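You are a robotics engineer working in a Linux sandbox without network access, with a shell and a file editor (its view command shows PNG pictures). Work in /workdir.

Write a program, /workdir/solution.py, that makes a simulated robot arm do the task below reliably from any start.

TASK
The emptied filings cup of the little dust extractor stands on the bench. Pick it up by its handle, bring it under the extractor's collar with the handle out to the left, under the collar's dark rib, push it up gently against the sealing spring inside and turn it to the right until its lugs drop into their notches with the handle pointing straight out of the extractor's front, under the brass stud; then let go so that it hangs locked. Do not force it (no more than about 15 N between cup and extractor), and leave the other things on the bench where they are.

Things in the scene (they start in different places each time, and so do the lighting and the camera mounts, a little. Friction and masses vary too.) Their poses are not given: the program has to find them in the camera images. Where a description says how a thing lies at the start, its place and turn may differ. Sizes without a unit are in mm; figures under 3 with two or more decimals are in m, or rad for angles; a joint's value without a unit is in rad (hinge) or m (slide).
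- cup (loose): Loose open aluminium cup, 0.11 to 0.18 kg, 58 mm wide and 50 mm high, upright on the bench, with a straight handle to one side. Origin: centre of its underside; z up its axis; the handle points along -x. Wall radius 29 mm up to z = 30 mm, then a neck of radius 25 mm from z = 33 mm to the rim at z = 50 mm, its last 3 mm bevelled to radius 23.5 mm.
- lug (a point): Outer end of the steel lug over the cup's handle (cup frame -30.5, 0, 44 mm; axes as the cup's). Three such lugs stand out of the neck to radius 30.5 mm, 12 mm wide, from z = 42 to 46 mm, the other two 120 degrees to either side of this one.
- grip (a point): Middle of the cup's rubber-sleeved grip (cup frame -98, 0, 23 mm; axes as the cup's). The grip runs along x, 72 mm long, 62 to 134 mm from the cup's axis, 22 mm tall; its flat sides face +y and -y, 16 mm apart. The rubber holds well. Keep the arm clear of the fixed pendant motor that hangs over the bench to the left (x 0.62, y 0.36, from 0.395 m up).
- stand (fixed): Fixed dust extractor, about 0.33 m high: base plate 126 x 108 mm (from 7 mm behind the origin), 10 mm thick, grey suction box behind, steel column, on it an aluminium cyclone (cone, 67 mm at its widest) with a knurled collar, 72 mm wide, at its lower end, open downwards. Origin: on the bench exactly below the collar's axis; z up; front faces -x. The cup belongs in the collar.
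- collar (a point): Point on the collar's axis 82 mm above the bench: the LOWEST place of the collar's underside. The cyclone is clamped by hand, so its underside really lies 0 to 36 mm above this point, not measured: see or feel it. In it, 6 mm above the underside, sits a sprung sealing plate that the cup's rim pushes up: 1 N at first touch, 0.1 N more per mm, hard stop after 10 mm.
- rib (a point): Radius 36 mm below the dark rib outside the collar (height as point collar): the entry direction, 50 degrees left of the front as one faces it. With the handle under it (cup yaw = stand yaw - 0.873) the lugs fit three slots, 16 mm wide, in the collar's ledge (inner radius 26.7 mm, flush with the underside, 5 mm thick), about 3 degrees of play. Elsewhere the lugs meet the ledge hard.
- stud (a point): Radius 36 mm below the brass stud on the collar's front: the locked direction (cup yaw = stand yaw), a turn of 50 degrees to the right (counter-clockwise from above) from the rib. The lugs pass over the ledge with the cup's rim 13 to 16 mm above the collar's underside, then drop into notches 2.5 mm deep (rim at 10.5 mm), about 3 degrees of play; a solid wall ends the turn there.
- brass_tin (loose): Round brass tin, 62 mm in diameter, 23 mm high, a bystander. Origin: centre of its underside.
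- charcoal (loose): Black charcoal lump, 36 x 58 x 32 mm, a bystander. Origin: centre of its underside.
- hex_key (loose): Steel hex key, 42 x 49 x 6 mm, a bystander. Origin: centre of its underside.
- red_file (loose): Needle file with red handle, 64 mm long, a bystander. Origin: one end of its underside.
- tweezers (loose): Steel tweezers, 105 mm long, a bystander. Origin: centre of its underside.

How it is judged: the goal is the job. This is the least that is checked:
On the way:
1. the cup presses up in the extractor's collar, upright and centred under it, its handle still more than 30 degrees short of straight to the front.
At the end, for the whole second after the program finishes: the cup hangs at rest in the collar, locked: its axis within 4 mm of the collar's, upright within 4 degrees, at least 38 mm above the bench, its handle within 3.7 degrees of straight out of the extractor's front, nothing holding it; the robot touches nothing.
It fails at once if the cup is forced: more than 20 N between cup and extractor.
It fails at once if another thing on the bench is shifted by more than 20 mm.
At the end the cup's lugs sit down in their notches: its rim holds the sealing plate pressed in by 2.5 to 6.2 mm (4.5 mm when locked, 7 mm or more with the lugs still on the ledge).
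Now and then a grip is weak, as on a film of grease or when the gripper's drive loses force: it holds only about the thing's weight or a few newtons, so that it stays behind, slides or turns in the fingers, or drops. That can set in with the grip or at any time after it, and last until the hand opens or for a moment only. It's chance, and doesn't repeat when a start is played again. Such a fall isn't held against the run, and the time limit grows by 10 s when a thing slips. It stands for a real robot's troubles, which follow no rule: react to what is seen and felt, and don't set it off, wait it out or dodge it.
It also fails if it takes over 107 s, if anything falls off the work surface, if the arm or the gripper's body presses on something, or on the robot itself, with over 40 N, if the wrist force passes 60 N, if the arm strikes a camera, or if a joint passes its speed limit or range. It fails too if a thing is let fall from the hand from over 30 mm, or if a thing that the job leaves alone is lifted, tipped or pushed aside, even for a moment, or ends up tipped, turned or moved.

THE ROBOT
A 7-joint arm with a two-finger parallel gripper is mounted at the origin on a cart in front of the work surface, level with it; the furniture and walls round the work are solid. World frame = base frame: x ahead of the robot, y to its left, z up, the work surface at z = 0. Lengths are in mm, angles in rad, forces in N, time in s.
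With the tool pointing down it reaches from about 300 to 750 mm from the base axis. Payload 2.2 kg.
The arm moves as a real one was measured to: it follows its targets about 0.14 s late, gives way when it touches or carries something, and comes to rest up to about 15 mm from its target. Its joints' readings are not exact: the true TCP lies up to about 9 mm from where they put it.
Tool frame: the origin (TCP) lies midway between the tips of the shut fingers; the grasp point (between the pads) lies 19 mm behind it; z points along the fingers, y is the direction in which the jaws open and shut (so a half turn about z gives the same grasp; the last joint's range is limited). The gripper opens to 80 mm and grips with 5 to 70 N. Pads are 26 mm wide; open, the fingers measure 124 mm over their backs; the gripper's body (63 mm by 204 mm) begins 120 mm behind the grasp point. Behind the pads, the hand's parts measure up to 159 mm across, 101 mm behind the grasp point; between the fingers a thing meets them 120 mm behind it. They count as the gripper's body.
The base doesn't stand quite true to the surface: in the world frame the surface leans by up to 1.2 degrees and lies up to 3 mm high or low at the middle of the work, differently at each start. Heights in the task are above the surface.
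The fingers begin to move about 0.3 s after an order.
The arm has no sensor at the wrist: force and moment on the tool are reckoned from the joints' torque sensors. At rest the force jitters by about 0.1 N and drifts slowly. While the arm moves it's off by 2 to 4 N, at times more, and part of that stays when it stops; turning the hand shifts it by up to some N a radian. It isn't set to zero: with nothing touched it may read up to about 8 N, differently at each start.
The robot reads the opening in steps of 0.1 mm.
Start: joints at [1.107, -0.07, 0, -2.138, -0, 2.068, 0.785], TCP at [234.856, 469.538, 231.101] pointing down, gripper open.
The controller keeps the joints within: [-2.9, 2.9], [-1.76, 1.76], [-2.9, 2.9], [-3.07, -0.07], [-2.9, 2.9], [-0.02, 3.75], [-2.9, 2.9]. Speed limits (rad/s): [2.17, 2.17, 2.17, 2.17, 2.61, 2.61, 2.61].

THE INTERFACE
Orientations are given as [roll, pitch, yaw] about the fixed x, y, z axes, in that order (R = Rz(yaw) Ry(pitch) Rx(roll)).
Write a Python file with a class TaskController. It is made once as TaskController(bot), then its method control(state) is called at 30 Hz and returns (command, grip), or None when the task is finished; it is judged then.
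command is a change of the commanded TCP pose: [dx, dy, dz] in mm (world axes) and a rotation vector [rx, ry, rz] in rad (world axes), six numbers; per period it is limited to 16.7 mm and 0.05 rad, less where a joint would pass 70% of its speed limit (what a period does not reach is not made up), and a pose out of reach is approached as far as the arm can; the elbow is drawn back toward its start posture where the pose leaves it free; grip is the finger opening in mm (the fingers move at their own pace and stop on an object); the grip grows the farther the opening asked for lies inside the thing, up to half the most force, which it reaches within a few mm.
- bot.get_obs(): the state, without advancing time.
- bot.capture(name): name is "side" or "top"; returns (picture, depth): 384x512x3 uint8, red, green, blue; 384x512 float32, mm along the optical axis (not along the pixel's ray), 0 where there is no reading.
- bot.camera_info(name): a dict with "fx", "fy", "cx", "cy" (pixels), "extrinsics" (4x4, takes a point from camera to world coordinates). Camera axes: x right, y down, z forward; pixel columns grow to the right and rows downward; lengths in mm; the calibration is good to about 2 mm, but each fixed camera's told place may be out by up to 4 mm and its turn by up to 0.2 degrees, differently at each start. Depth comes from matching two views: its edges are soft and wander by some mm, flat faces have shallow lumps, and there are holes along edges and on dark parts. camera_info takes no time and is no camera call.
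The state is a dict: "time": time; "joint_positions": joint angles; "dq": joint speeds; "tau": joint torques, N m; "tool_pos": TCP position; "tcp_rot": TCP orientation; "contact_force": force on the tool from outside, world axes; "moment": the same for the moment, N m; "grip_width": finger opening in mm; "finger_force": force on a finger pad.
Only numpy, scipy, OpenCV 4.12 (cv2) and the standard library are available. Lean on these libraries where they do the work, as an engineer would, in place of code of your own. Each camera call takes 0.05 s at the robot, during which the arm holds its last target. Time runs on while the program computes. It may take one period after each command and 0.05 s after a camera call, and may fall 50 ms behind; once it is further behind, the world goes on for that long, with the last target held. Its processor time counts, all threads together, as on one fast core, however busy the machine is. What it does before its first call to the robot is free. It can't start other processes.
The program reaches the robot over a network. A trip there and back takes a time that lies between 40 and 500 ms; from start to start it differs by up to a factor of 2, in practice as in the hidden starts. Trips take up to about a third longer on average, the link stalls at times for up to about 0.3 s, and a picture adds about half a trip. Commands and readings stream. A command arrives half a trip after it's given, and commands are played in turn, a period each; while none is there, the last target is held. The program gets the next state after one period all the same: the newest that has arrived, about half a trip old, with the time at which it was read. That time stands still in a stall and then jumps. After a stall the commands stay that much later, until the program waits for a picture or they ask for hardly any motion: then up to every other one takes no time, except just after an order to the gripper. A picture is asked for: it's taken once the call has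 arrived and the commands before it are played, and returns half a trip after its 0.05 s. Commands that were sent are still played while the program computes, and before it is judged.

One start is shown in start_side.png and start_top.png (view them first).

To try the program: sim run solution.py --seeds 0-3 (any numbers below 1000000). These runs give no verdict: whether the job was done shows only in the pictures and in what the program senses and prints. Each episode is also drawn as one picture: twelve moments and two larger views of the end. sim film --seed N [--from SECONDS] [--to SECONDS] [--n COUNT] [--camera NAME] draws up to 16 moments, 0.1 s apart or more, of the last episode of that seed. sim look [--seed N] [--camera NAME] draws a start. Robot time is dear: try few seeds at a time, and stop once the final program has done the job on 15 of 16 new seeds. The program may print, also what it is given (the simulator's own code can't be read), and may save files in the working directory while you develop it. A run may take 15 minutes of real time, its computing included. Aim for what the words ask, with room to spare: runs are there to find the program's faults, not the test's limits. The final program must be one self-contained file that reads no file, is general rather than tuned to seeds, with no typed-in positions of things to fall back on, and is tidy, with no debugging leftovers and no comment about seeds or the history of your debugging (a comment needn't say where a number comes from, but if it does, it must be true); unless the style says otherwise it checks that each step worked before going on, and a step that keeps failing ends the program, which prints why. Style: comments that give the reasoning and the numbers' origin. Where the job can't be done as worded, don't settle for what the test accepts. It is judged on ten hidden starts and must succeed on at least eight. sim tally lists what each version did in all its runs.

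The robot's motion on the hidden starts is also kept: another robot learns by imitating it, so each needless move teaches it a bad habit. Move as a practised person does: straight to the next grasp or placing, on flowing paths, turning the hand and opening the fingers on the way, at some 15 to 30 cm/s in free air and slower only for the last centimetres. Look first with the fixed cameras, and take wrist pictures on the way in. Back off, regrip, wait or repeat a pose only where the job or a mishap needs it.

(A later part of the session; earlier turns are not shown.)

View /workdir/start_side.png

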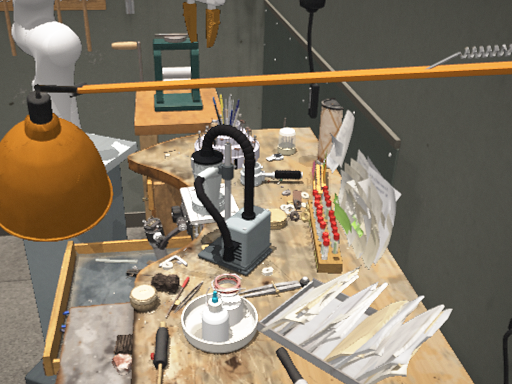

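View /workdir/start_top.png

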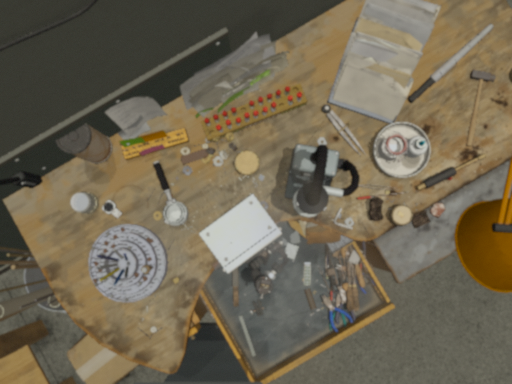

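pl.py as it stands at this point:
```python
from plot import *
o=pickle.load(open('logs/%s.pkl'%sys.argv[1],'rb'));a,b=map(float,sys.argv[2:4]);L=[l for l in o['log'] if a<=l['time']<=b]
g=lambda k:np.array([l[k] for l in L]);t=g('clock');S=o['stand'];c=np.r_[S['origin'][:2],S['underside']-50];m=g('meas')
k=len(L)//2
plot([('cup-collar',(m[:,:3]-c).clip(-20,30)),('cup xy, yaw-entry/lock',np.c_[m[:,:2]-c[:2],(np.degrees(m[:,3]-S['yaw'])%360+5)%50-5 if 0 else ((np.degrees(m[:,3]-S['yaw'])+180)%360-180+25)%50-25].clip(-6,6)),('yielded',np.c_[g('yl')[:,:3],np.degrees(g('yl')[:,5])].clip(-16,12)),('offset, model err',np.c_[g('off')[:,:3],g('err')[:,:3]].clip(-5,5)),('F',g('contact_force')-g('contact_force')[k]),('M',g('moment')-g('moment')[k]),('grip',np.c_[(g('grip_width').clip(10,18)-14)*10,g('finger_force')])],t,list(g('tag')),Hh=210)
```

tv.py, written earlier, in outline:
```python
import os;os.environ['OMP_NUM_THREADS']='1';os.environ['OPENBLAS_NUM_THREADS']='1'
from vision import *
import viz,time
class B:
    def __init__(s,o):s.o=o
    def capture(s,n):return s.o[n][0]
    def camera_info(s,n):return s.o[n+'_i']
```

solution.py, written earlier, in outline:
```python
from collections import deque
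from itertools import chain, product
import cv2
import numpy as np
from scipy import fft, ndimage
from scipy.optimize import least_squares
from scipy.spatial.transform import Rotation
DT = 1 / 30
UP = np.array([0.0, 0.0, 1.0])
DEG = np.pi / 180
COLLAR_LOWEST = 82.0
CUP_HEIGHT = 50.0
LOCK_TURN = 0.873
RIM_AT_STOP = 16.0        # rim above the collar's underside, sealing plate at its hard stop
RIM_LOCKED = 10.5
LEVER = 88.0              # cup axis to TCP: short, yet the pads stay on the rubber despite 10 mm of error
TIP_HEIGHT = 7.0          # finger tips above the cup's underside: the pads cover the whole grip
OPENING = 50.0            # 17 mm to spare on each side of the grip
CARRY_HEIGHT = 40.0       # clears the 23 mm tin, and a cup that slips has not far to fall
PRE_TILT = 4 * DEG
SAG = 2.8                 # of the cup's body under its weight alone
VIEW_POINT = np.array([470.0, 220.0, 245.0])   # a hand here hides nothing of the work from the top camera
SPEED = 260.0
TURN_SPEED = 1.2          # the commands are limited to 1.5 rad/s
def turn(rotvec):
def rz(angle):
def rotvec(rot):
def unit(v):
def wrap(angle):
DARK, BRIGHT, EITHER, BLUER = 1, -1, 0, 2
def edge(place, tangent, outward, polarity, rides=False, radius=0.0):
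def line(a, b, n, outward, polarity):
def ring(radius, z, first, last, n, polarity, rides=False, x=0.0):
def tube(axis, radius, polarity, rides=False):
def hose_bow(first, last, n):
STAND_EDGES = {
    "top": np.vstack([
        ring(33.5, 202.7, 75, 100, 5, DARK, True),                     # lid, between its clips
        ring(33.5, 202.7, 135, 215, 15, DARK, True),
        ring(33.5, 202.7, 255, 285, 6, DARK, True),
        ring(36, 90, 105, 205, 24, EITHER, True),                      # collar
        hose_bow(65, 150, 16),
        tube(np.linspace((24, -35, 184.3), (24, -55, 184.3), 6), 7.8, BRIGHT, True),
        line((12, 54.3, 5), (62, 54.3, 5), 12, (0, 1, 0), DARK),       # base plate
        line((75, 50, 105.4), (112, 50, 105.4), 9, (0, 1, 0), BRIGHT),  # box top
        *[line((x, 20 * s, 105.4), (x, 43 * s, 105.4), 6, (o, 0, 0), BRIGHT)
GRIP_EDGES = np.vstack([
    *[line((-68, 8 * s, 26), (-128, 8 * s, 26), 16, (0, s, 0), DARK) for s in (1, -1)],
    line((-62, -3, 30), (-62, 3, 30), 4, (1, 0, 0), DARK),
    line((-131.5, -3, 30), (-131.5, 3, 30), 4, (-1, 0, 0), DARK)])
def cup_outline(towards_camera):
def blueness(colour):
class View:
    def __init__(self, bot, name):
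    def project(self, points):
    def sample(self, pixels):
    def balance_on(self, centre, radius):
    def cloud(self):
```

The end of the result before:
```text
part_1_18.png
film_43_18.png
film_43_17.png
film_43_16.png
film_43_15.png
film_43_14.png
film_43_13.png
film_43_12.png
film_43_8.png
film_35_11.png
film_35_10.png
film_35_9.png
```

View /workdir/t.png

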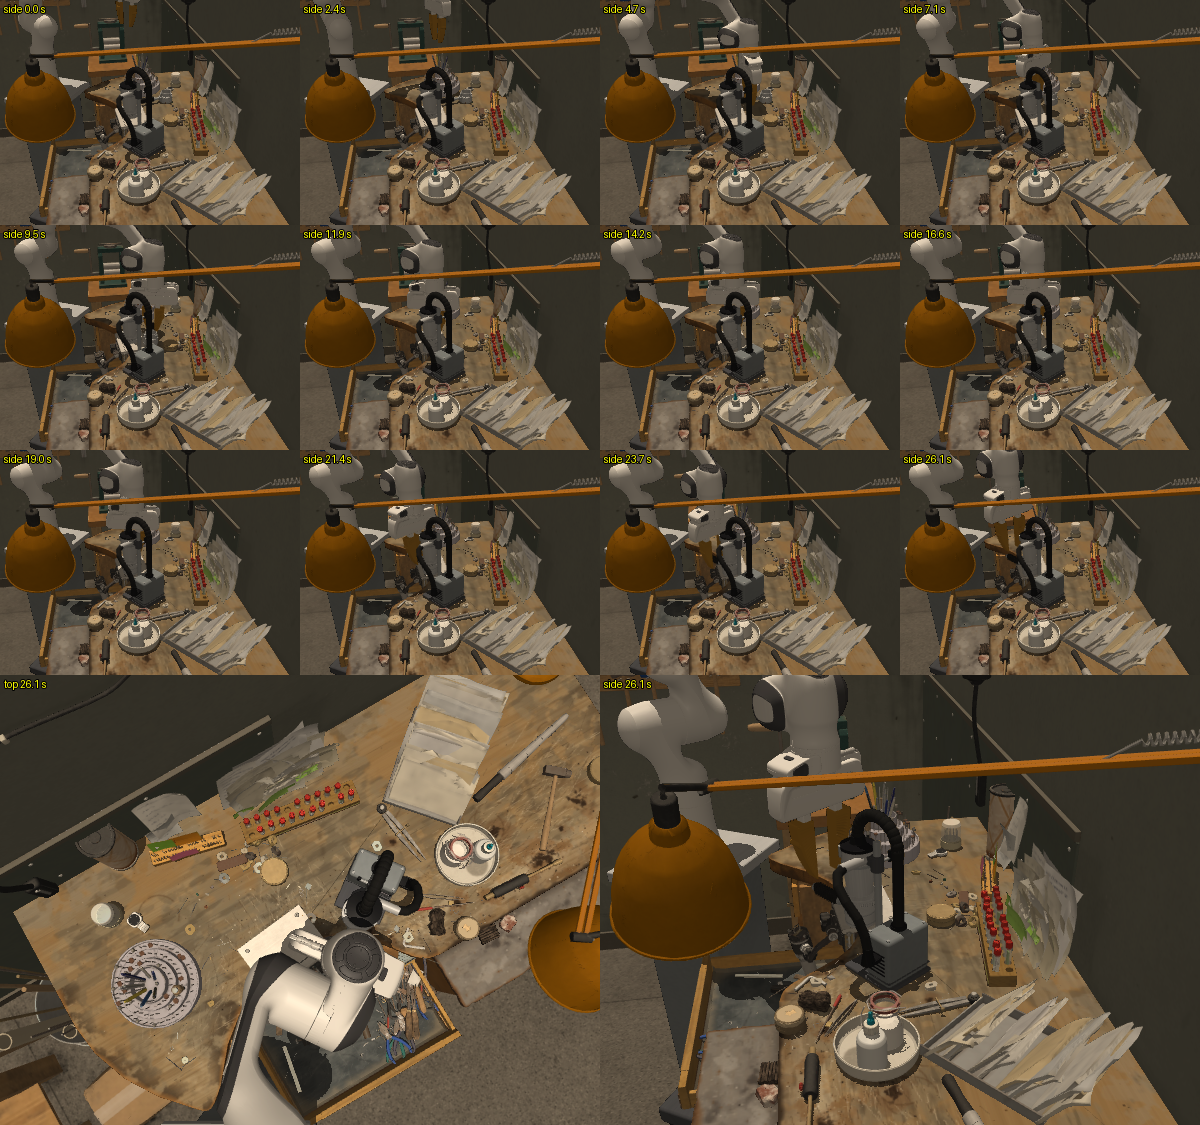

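```bash
cd /workdir; ls -t logs | head -3; sim film --seed 17 --from 8 --to 28 --n 16; python3 pl.py 2170 8 30; cat > sp5.py <<'E'
import pickle,sys
from tv import over
from solution import *
T=[]
for f in sys.argv[1:]:
    o=pickle.load(open('logs/%s.pkl'%f,'rb'));S=o['stand'];v=View.__new__(View);v.__dict__.update(o['pics'][1][1])
    T.append(over(v,STAND_EDGES['side'],(S['rot'],S['origin']+S['side_shift'],S['underside']-82),80,5))
    v.__dict__.update(o['pics'][-1][1]);T.append(over(v,STAND_EDGES['side'],(S['rot'],S['origin']+S['side_shift'],S['underside']-82),80,5))
cv2.imwrite('t.png',np.hstack(T))
E
python3 sp5.py 2170
```

View /workdir/t.png

View /workdir/p.png

View /workdir/pics/film_43_17.png

```text
2170.pkl
2188.pkl
2164.pkl
picture: /workdir/pics/part_2_17.png
```

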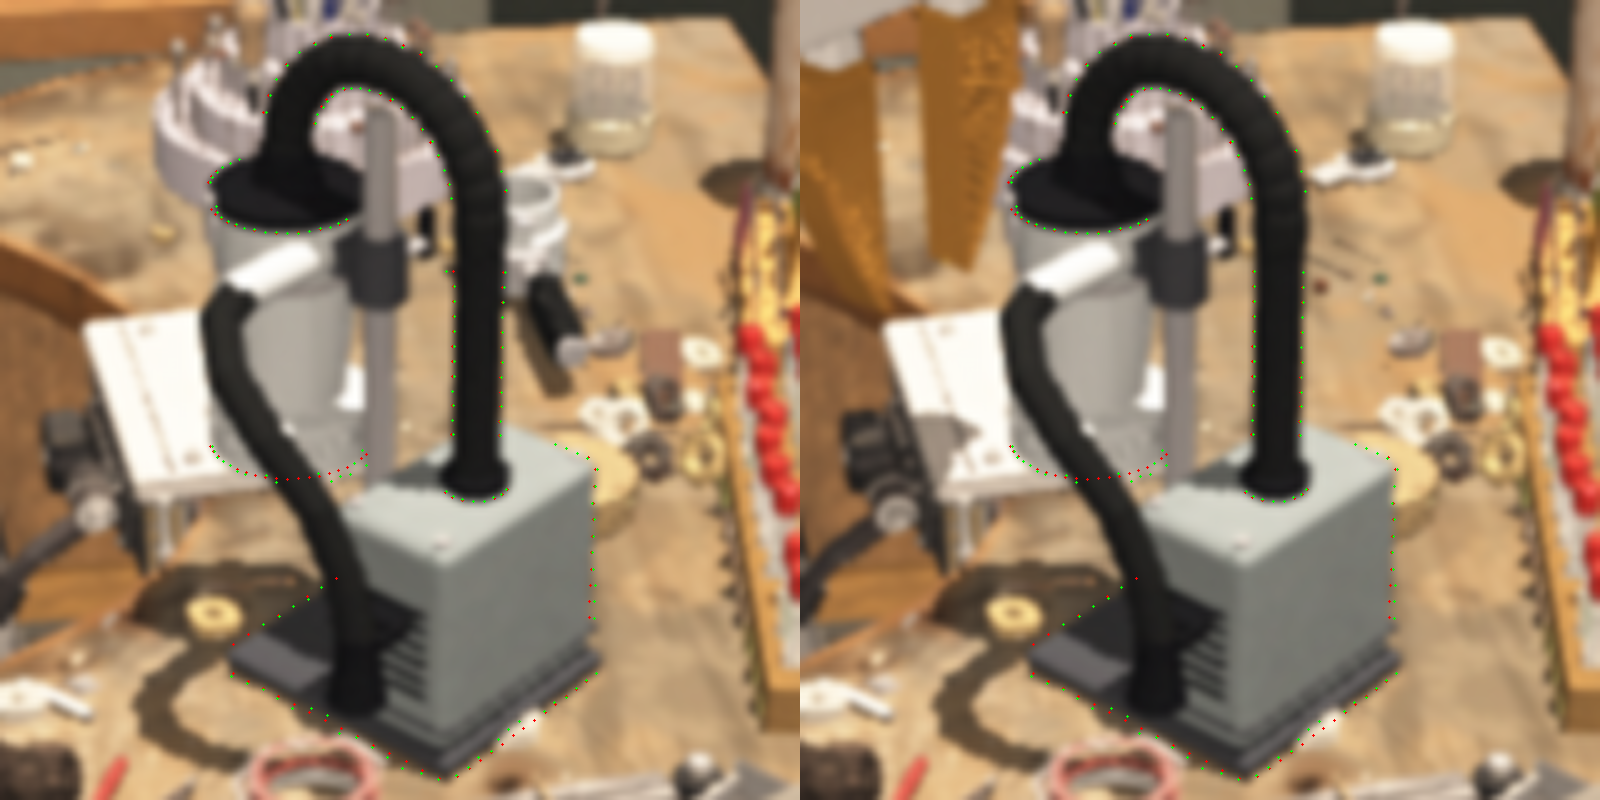

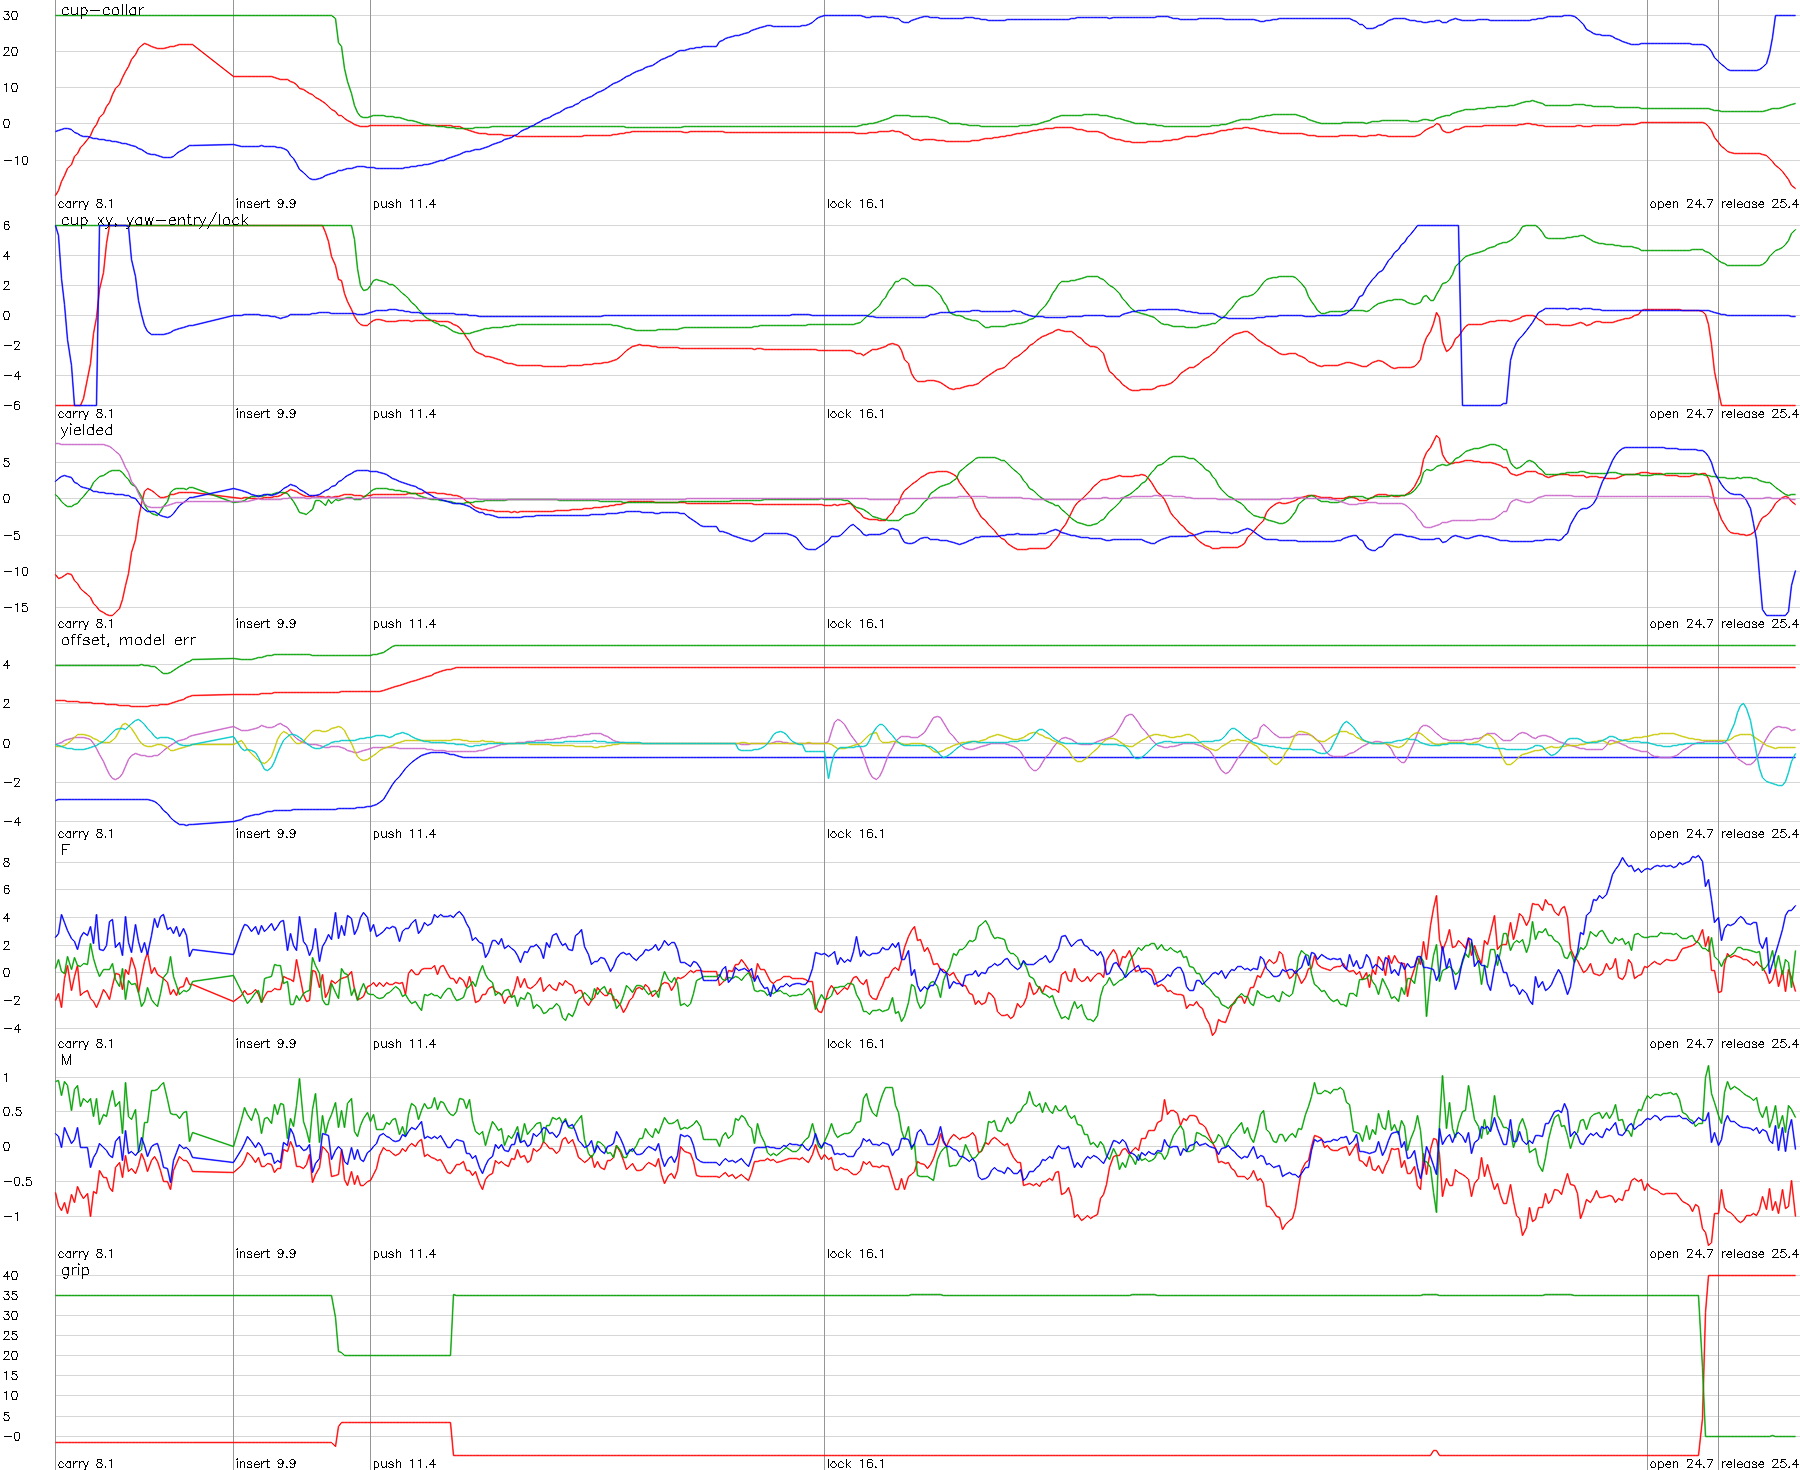

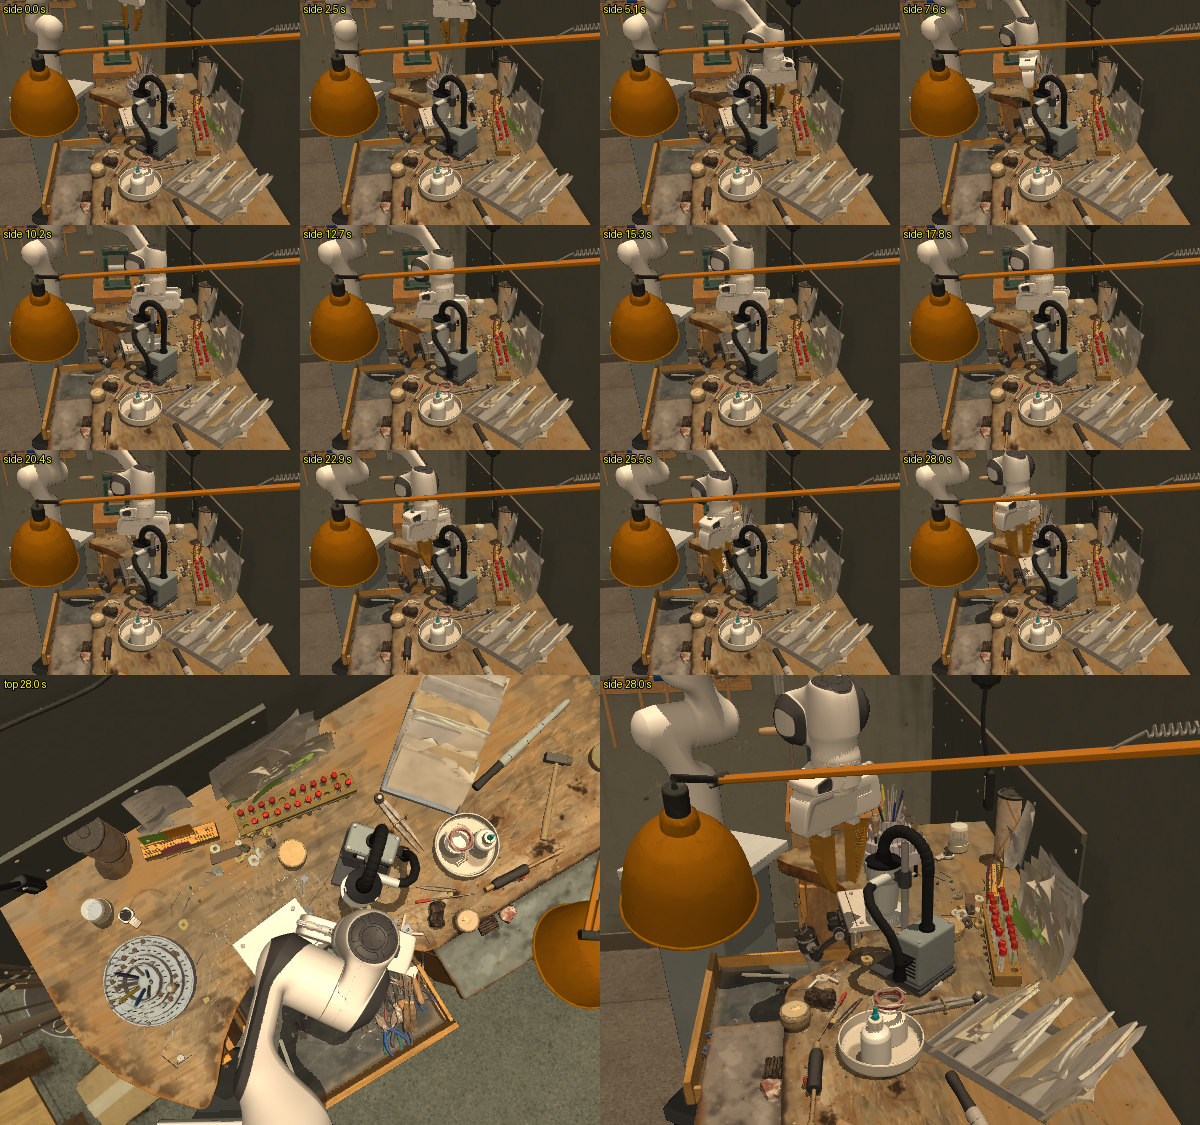

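```bash
cd /workdir; cat > st.py <<'E'
import pickle,glob
from solution import *
np.set_printoptions(suppress=True,precision=1,linewidth=170)
A=[];Y=[];SS=[]
for f in sorted(glob.glob('logs/*.pkl')):
    o=pickle.load(open(f,'rb'));S=o['stand'];L=o['log'];V=[]
    for n,d,st,m in o['pics']:
        v=View.__new__(View);v.__dict__.update(d);V.append((v,m))
    tags=[l['tag'] for l in L];k=tags.index('carry');b=Bench(V[0][0]);s=''
    if 'regrip' not in tags:
        v,m=V[2];e,q=measure_cup(v,b.rot@rz(m[3]),b.at(*m[:3]));ap,ae=along(L[k]['pose'][3]),along(m[3])
        A.append(np.eye(2)-np.outer(ae,ap));Y.append(e[:2]);SS.append(S['side_shift'][:2])
    v=V[-1][0]
    if v.name=='side' and tags[-1]=='release':
        mod=tube(np.linspace((-70,0,23),(-124,0,23),12),11.5,DARK);og=S['origin']+S['side_shift']+S['rot'][:,2]*(S['underside']-39.5)
        p,q=fit_edges([(v,mod,lambda p:(S['rot'],og+p[0]*UP))],[-1.5],[-1.5],np.array([10.]),(3,2,1.5));s='grip dz %.1f q %.2f'%(p[0],q)
    print(f,'astray %.1f'%max(l['astray'] for l in L),'off',L[k]['off'][:3],'j7max %.2f'%max(abs(l['joint_positions'][6]) for l in L),'ff',round(max(l['finger_force'] for l in L[:k-20]),1),s)
A=np.array(A);Y=np.array(Y);SS=np.array(SS)
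X=np.concatenate([A,np.tile(np.eye(2),(len(A),1,1)),(A@SS[:,:,None])],2).reshape(-1,5);c=np.linalg.lstsq(X,Y.ravel(),rcond=None)[0];print(c,(Y.ravel()-X@c).reshape(-1,2).std(0),Y.std(0))
v=V[1][0];a=cv2.resize(v.image[40:200,150:310,::-1],None,fx=6,fy=6,interpolation=cv2.INTER_CUBIC).clip(0,255).astype('u1').copy()
for z in(0,100,150,200,240):
    u=((v.project(np.array([445,170,z]))-[150,40]+.5)*6).astype(int);cv2.circle(a,tuple(u.tolist()),3,(0,0,255),-1);cv2.putText(a,str(z),tuple((u+5).tolist()),0,.5,(0,0,255))
cv2.imwrite('t.png',a)
E
python3 st.py
```

View /workdir/t.png

```text
logs/1632.pkl astray 11.1 off [-0.8 -0.5 -1.2] j7max 2.68 ff 0.0 grip dz -1.2 q 0.00
logs/1722.pkl astray 5.8 off [-1.7 -0.6 -0.7] j7max 1.74 ff 0.0 
logs/1724.pkl astray 7.5 off [-0.9 -0.4 -0.2] j7max 2.27 ff 0.0 grip dz -1.8 q 0.83
logs/1727.pkl astray 8.9 off [-0.5  1.3 -1.3] j7max 1.93 ff 0.0 
logs/1730.pkl astray 7.2 off [-0.  -0.1 -0.7] j7max 2.42 ff 0.0 grip dz -1.7 q 1.00
logs/1755.pkl astray 11.6 off [-0.8  0.2  0.4] j7max 1.99 ff 3.1 
logs/1758.pkl astray 6.4 off [-1.6 -0.9  0.8] j7max 1.71 ff 0.0 
logs/1944.pkl astray 7.0 off [ 0.1 -0.7 -0.8] j7max 1.76 ff 0.0 grip dz -0.3 q 1.00
logs/1946.pkl astray 9.1 off [ 0.1  1.2 -1.9] j7max 1.94 ff 0.0 grip dz -3.5 q 0.96
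logs/1947.pkl astray 8.6 off [0.8 4.  0.1] j7max 1.66 ff 0.0 grip dz -2.6 q 0.92
logs/1949.pkl astray 7.8 off [-0.1  2.   1. ] j7max 1.88 ff 0.0 
logs/1980.pkl astray 7.3 off [ 0.  -0.5 -1. ] j7max 2.41 ff 0.0 grip dz -0.9 q 0.75
logs/1983.pkl astray 7.0 off [ 0.6  0.6 -0.2] j7max 1.98 ff 0.0 grip dz -3.9 q 0.71
logs/2131.pkl astray 7.8 off [1.3 1.5 0.4] j7max 1.96 ff 0.0 grip dz -1.3 q 1.00
logs/2132.pkl astray 7.0 off [-0.2 -0.5 -1.1] j7max 1.96 ff 0.0 grip dz -3.2 q 1.00
logs/2133.pkl astray 6.7 off [-0.1  2.2  1.1] j7max 1.73 ff 0.0 grip dz -2.2 q 1.00
logs/2135.pkl astray 7.1 off [ 0.2 -0.5 -0.1] j7max 2.36 ff 0.0 grip dz -2.2 q 0.96
logs/2164.pkl astray 9.6 off [ 0.1  1.4 -2.8] j7max 2.35 ff 0.0 grip dz -3.0 q 0.67
logs/2167.pkl astray 7.0 off [ 0.4  1.2 -0.3] j7max 2.43 ff 0.0 grip dz -1.6 q 0.96
logs/2170.pkl astray 10.3 off [ 0.6  2.3 -1.8] j7max 1.77 ff 2.7 grip dz -3.7 q 0.04
logs/2188.pkl astray 7.1 off [-0.4 -0.6  0.7] j7max 1.93 ff 0.7 grip dz -3.0 q 0.79
[-2.7  4.6  0.5  1.  -0.5] [2.6 4.2] [3.6 5.3]
```

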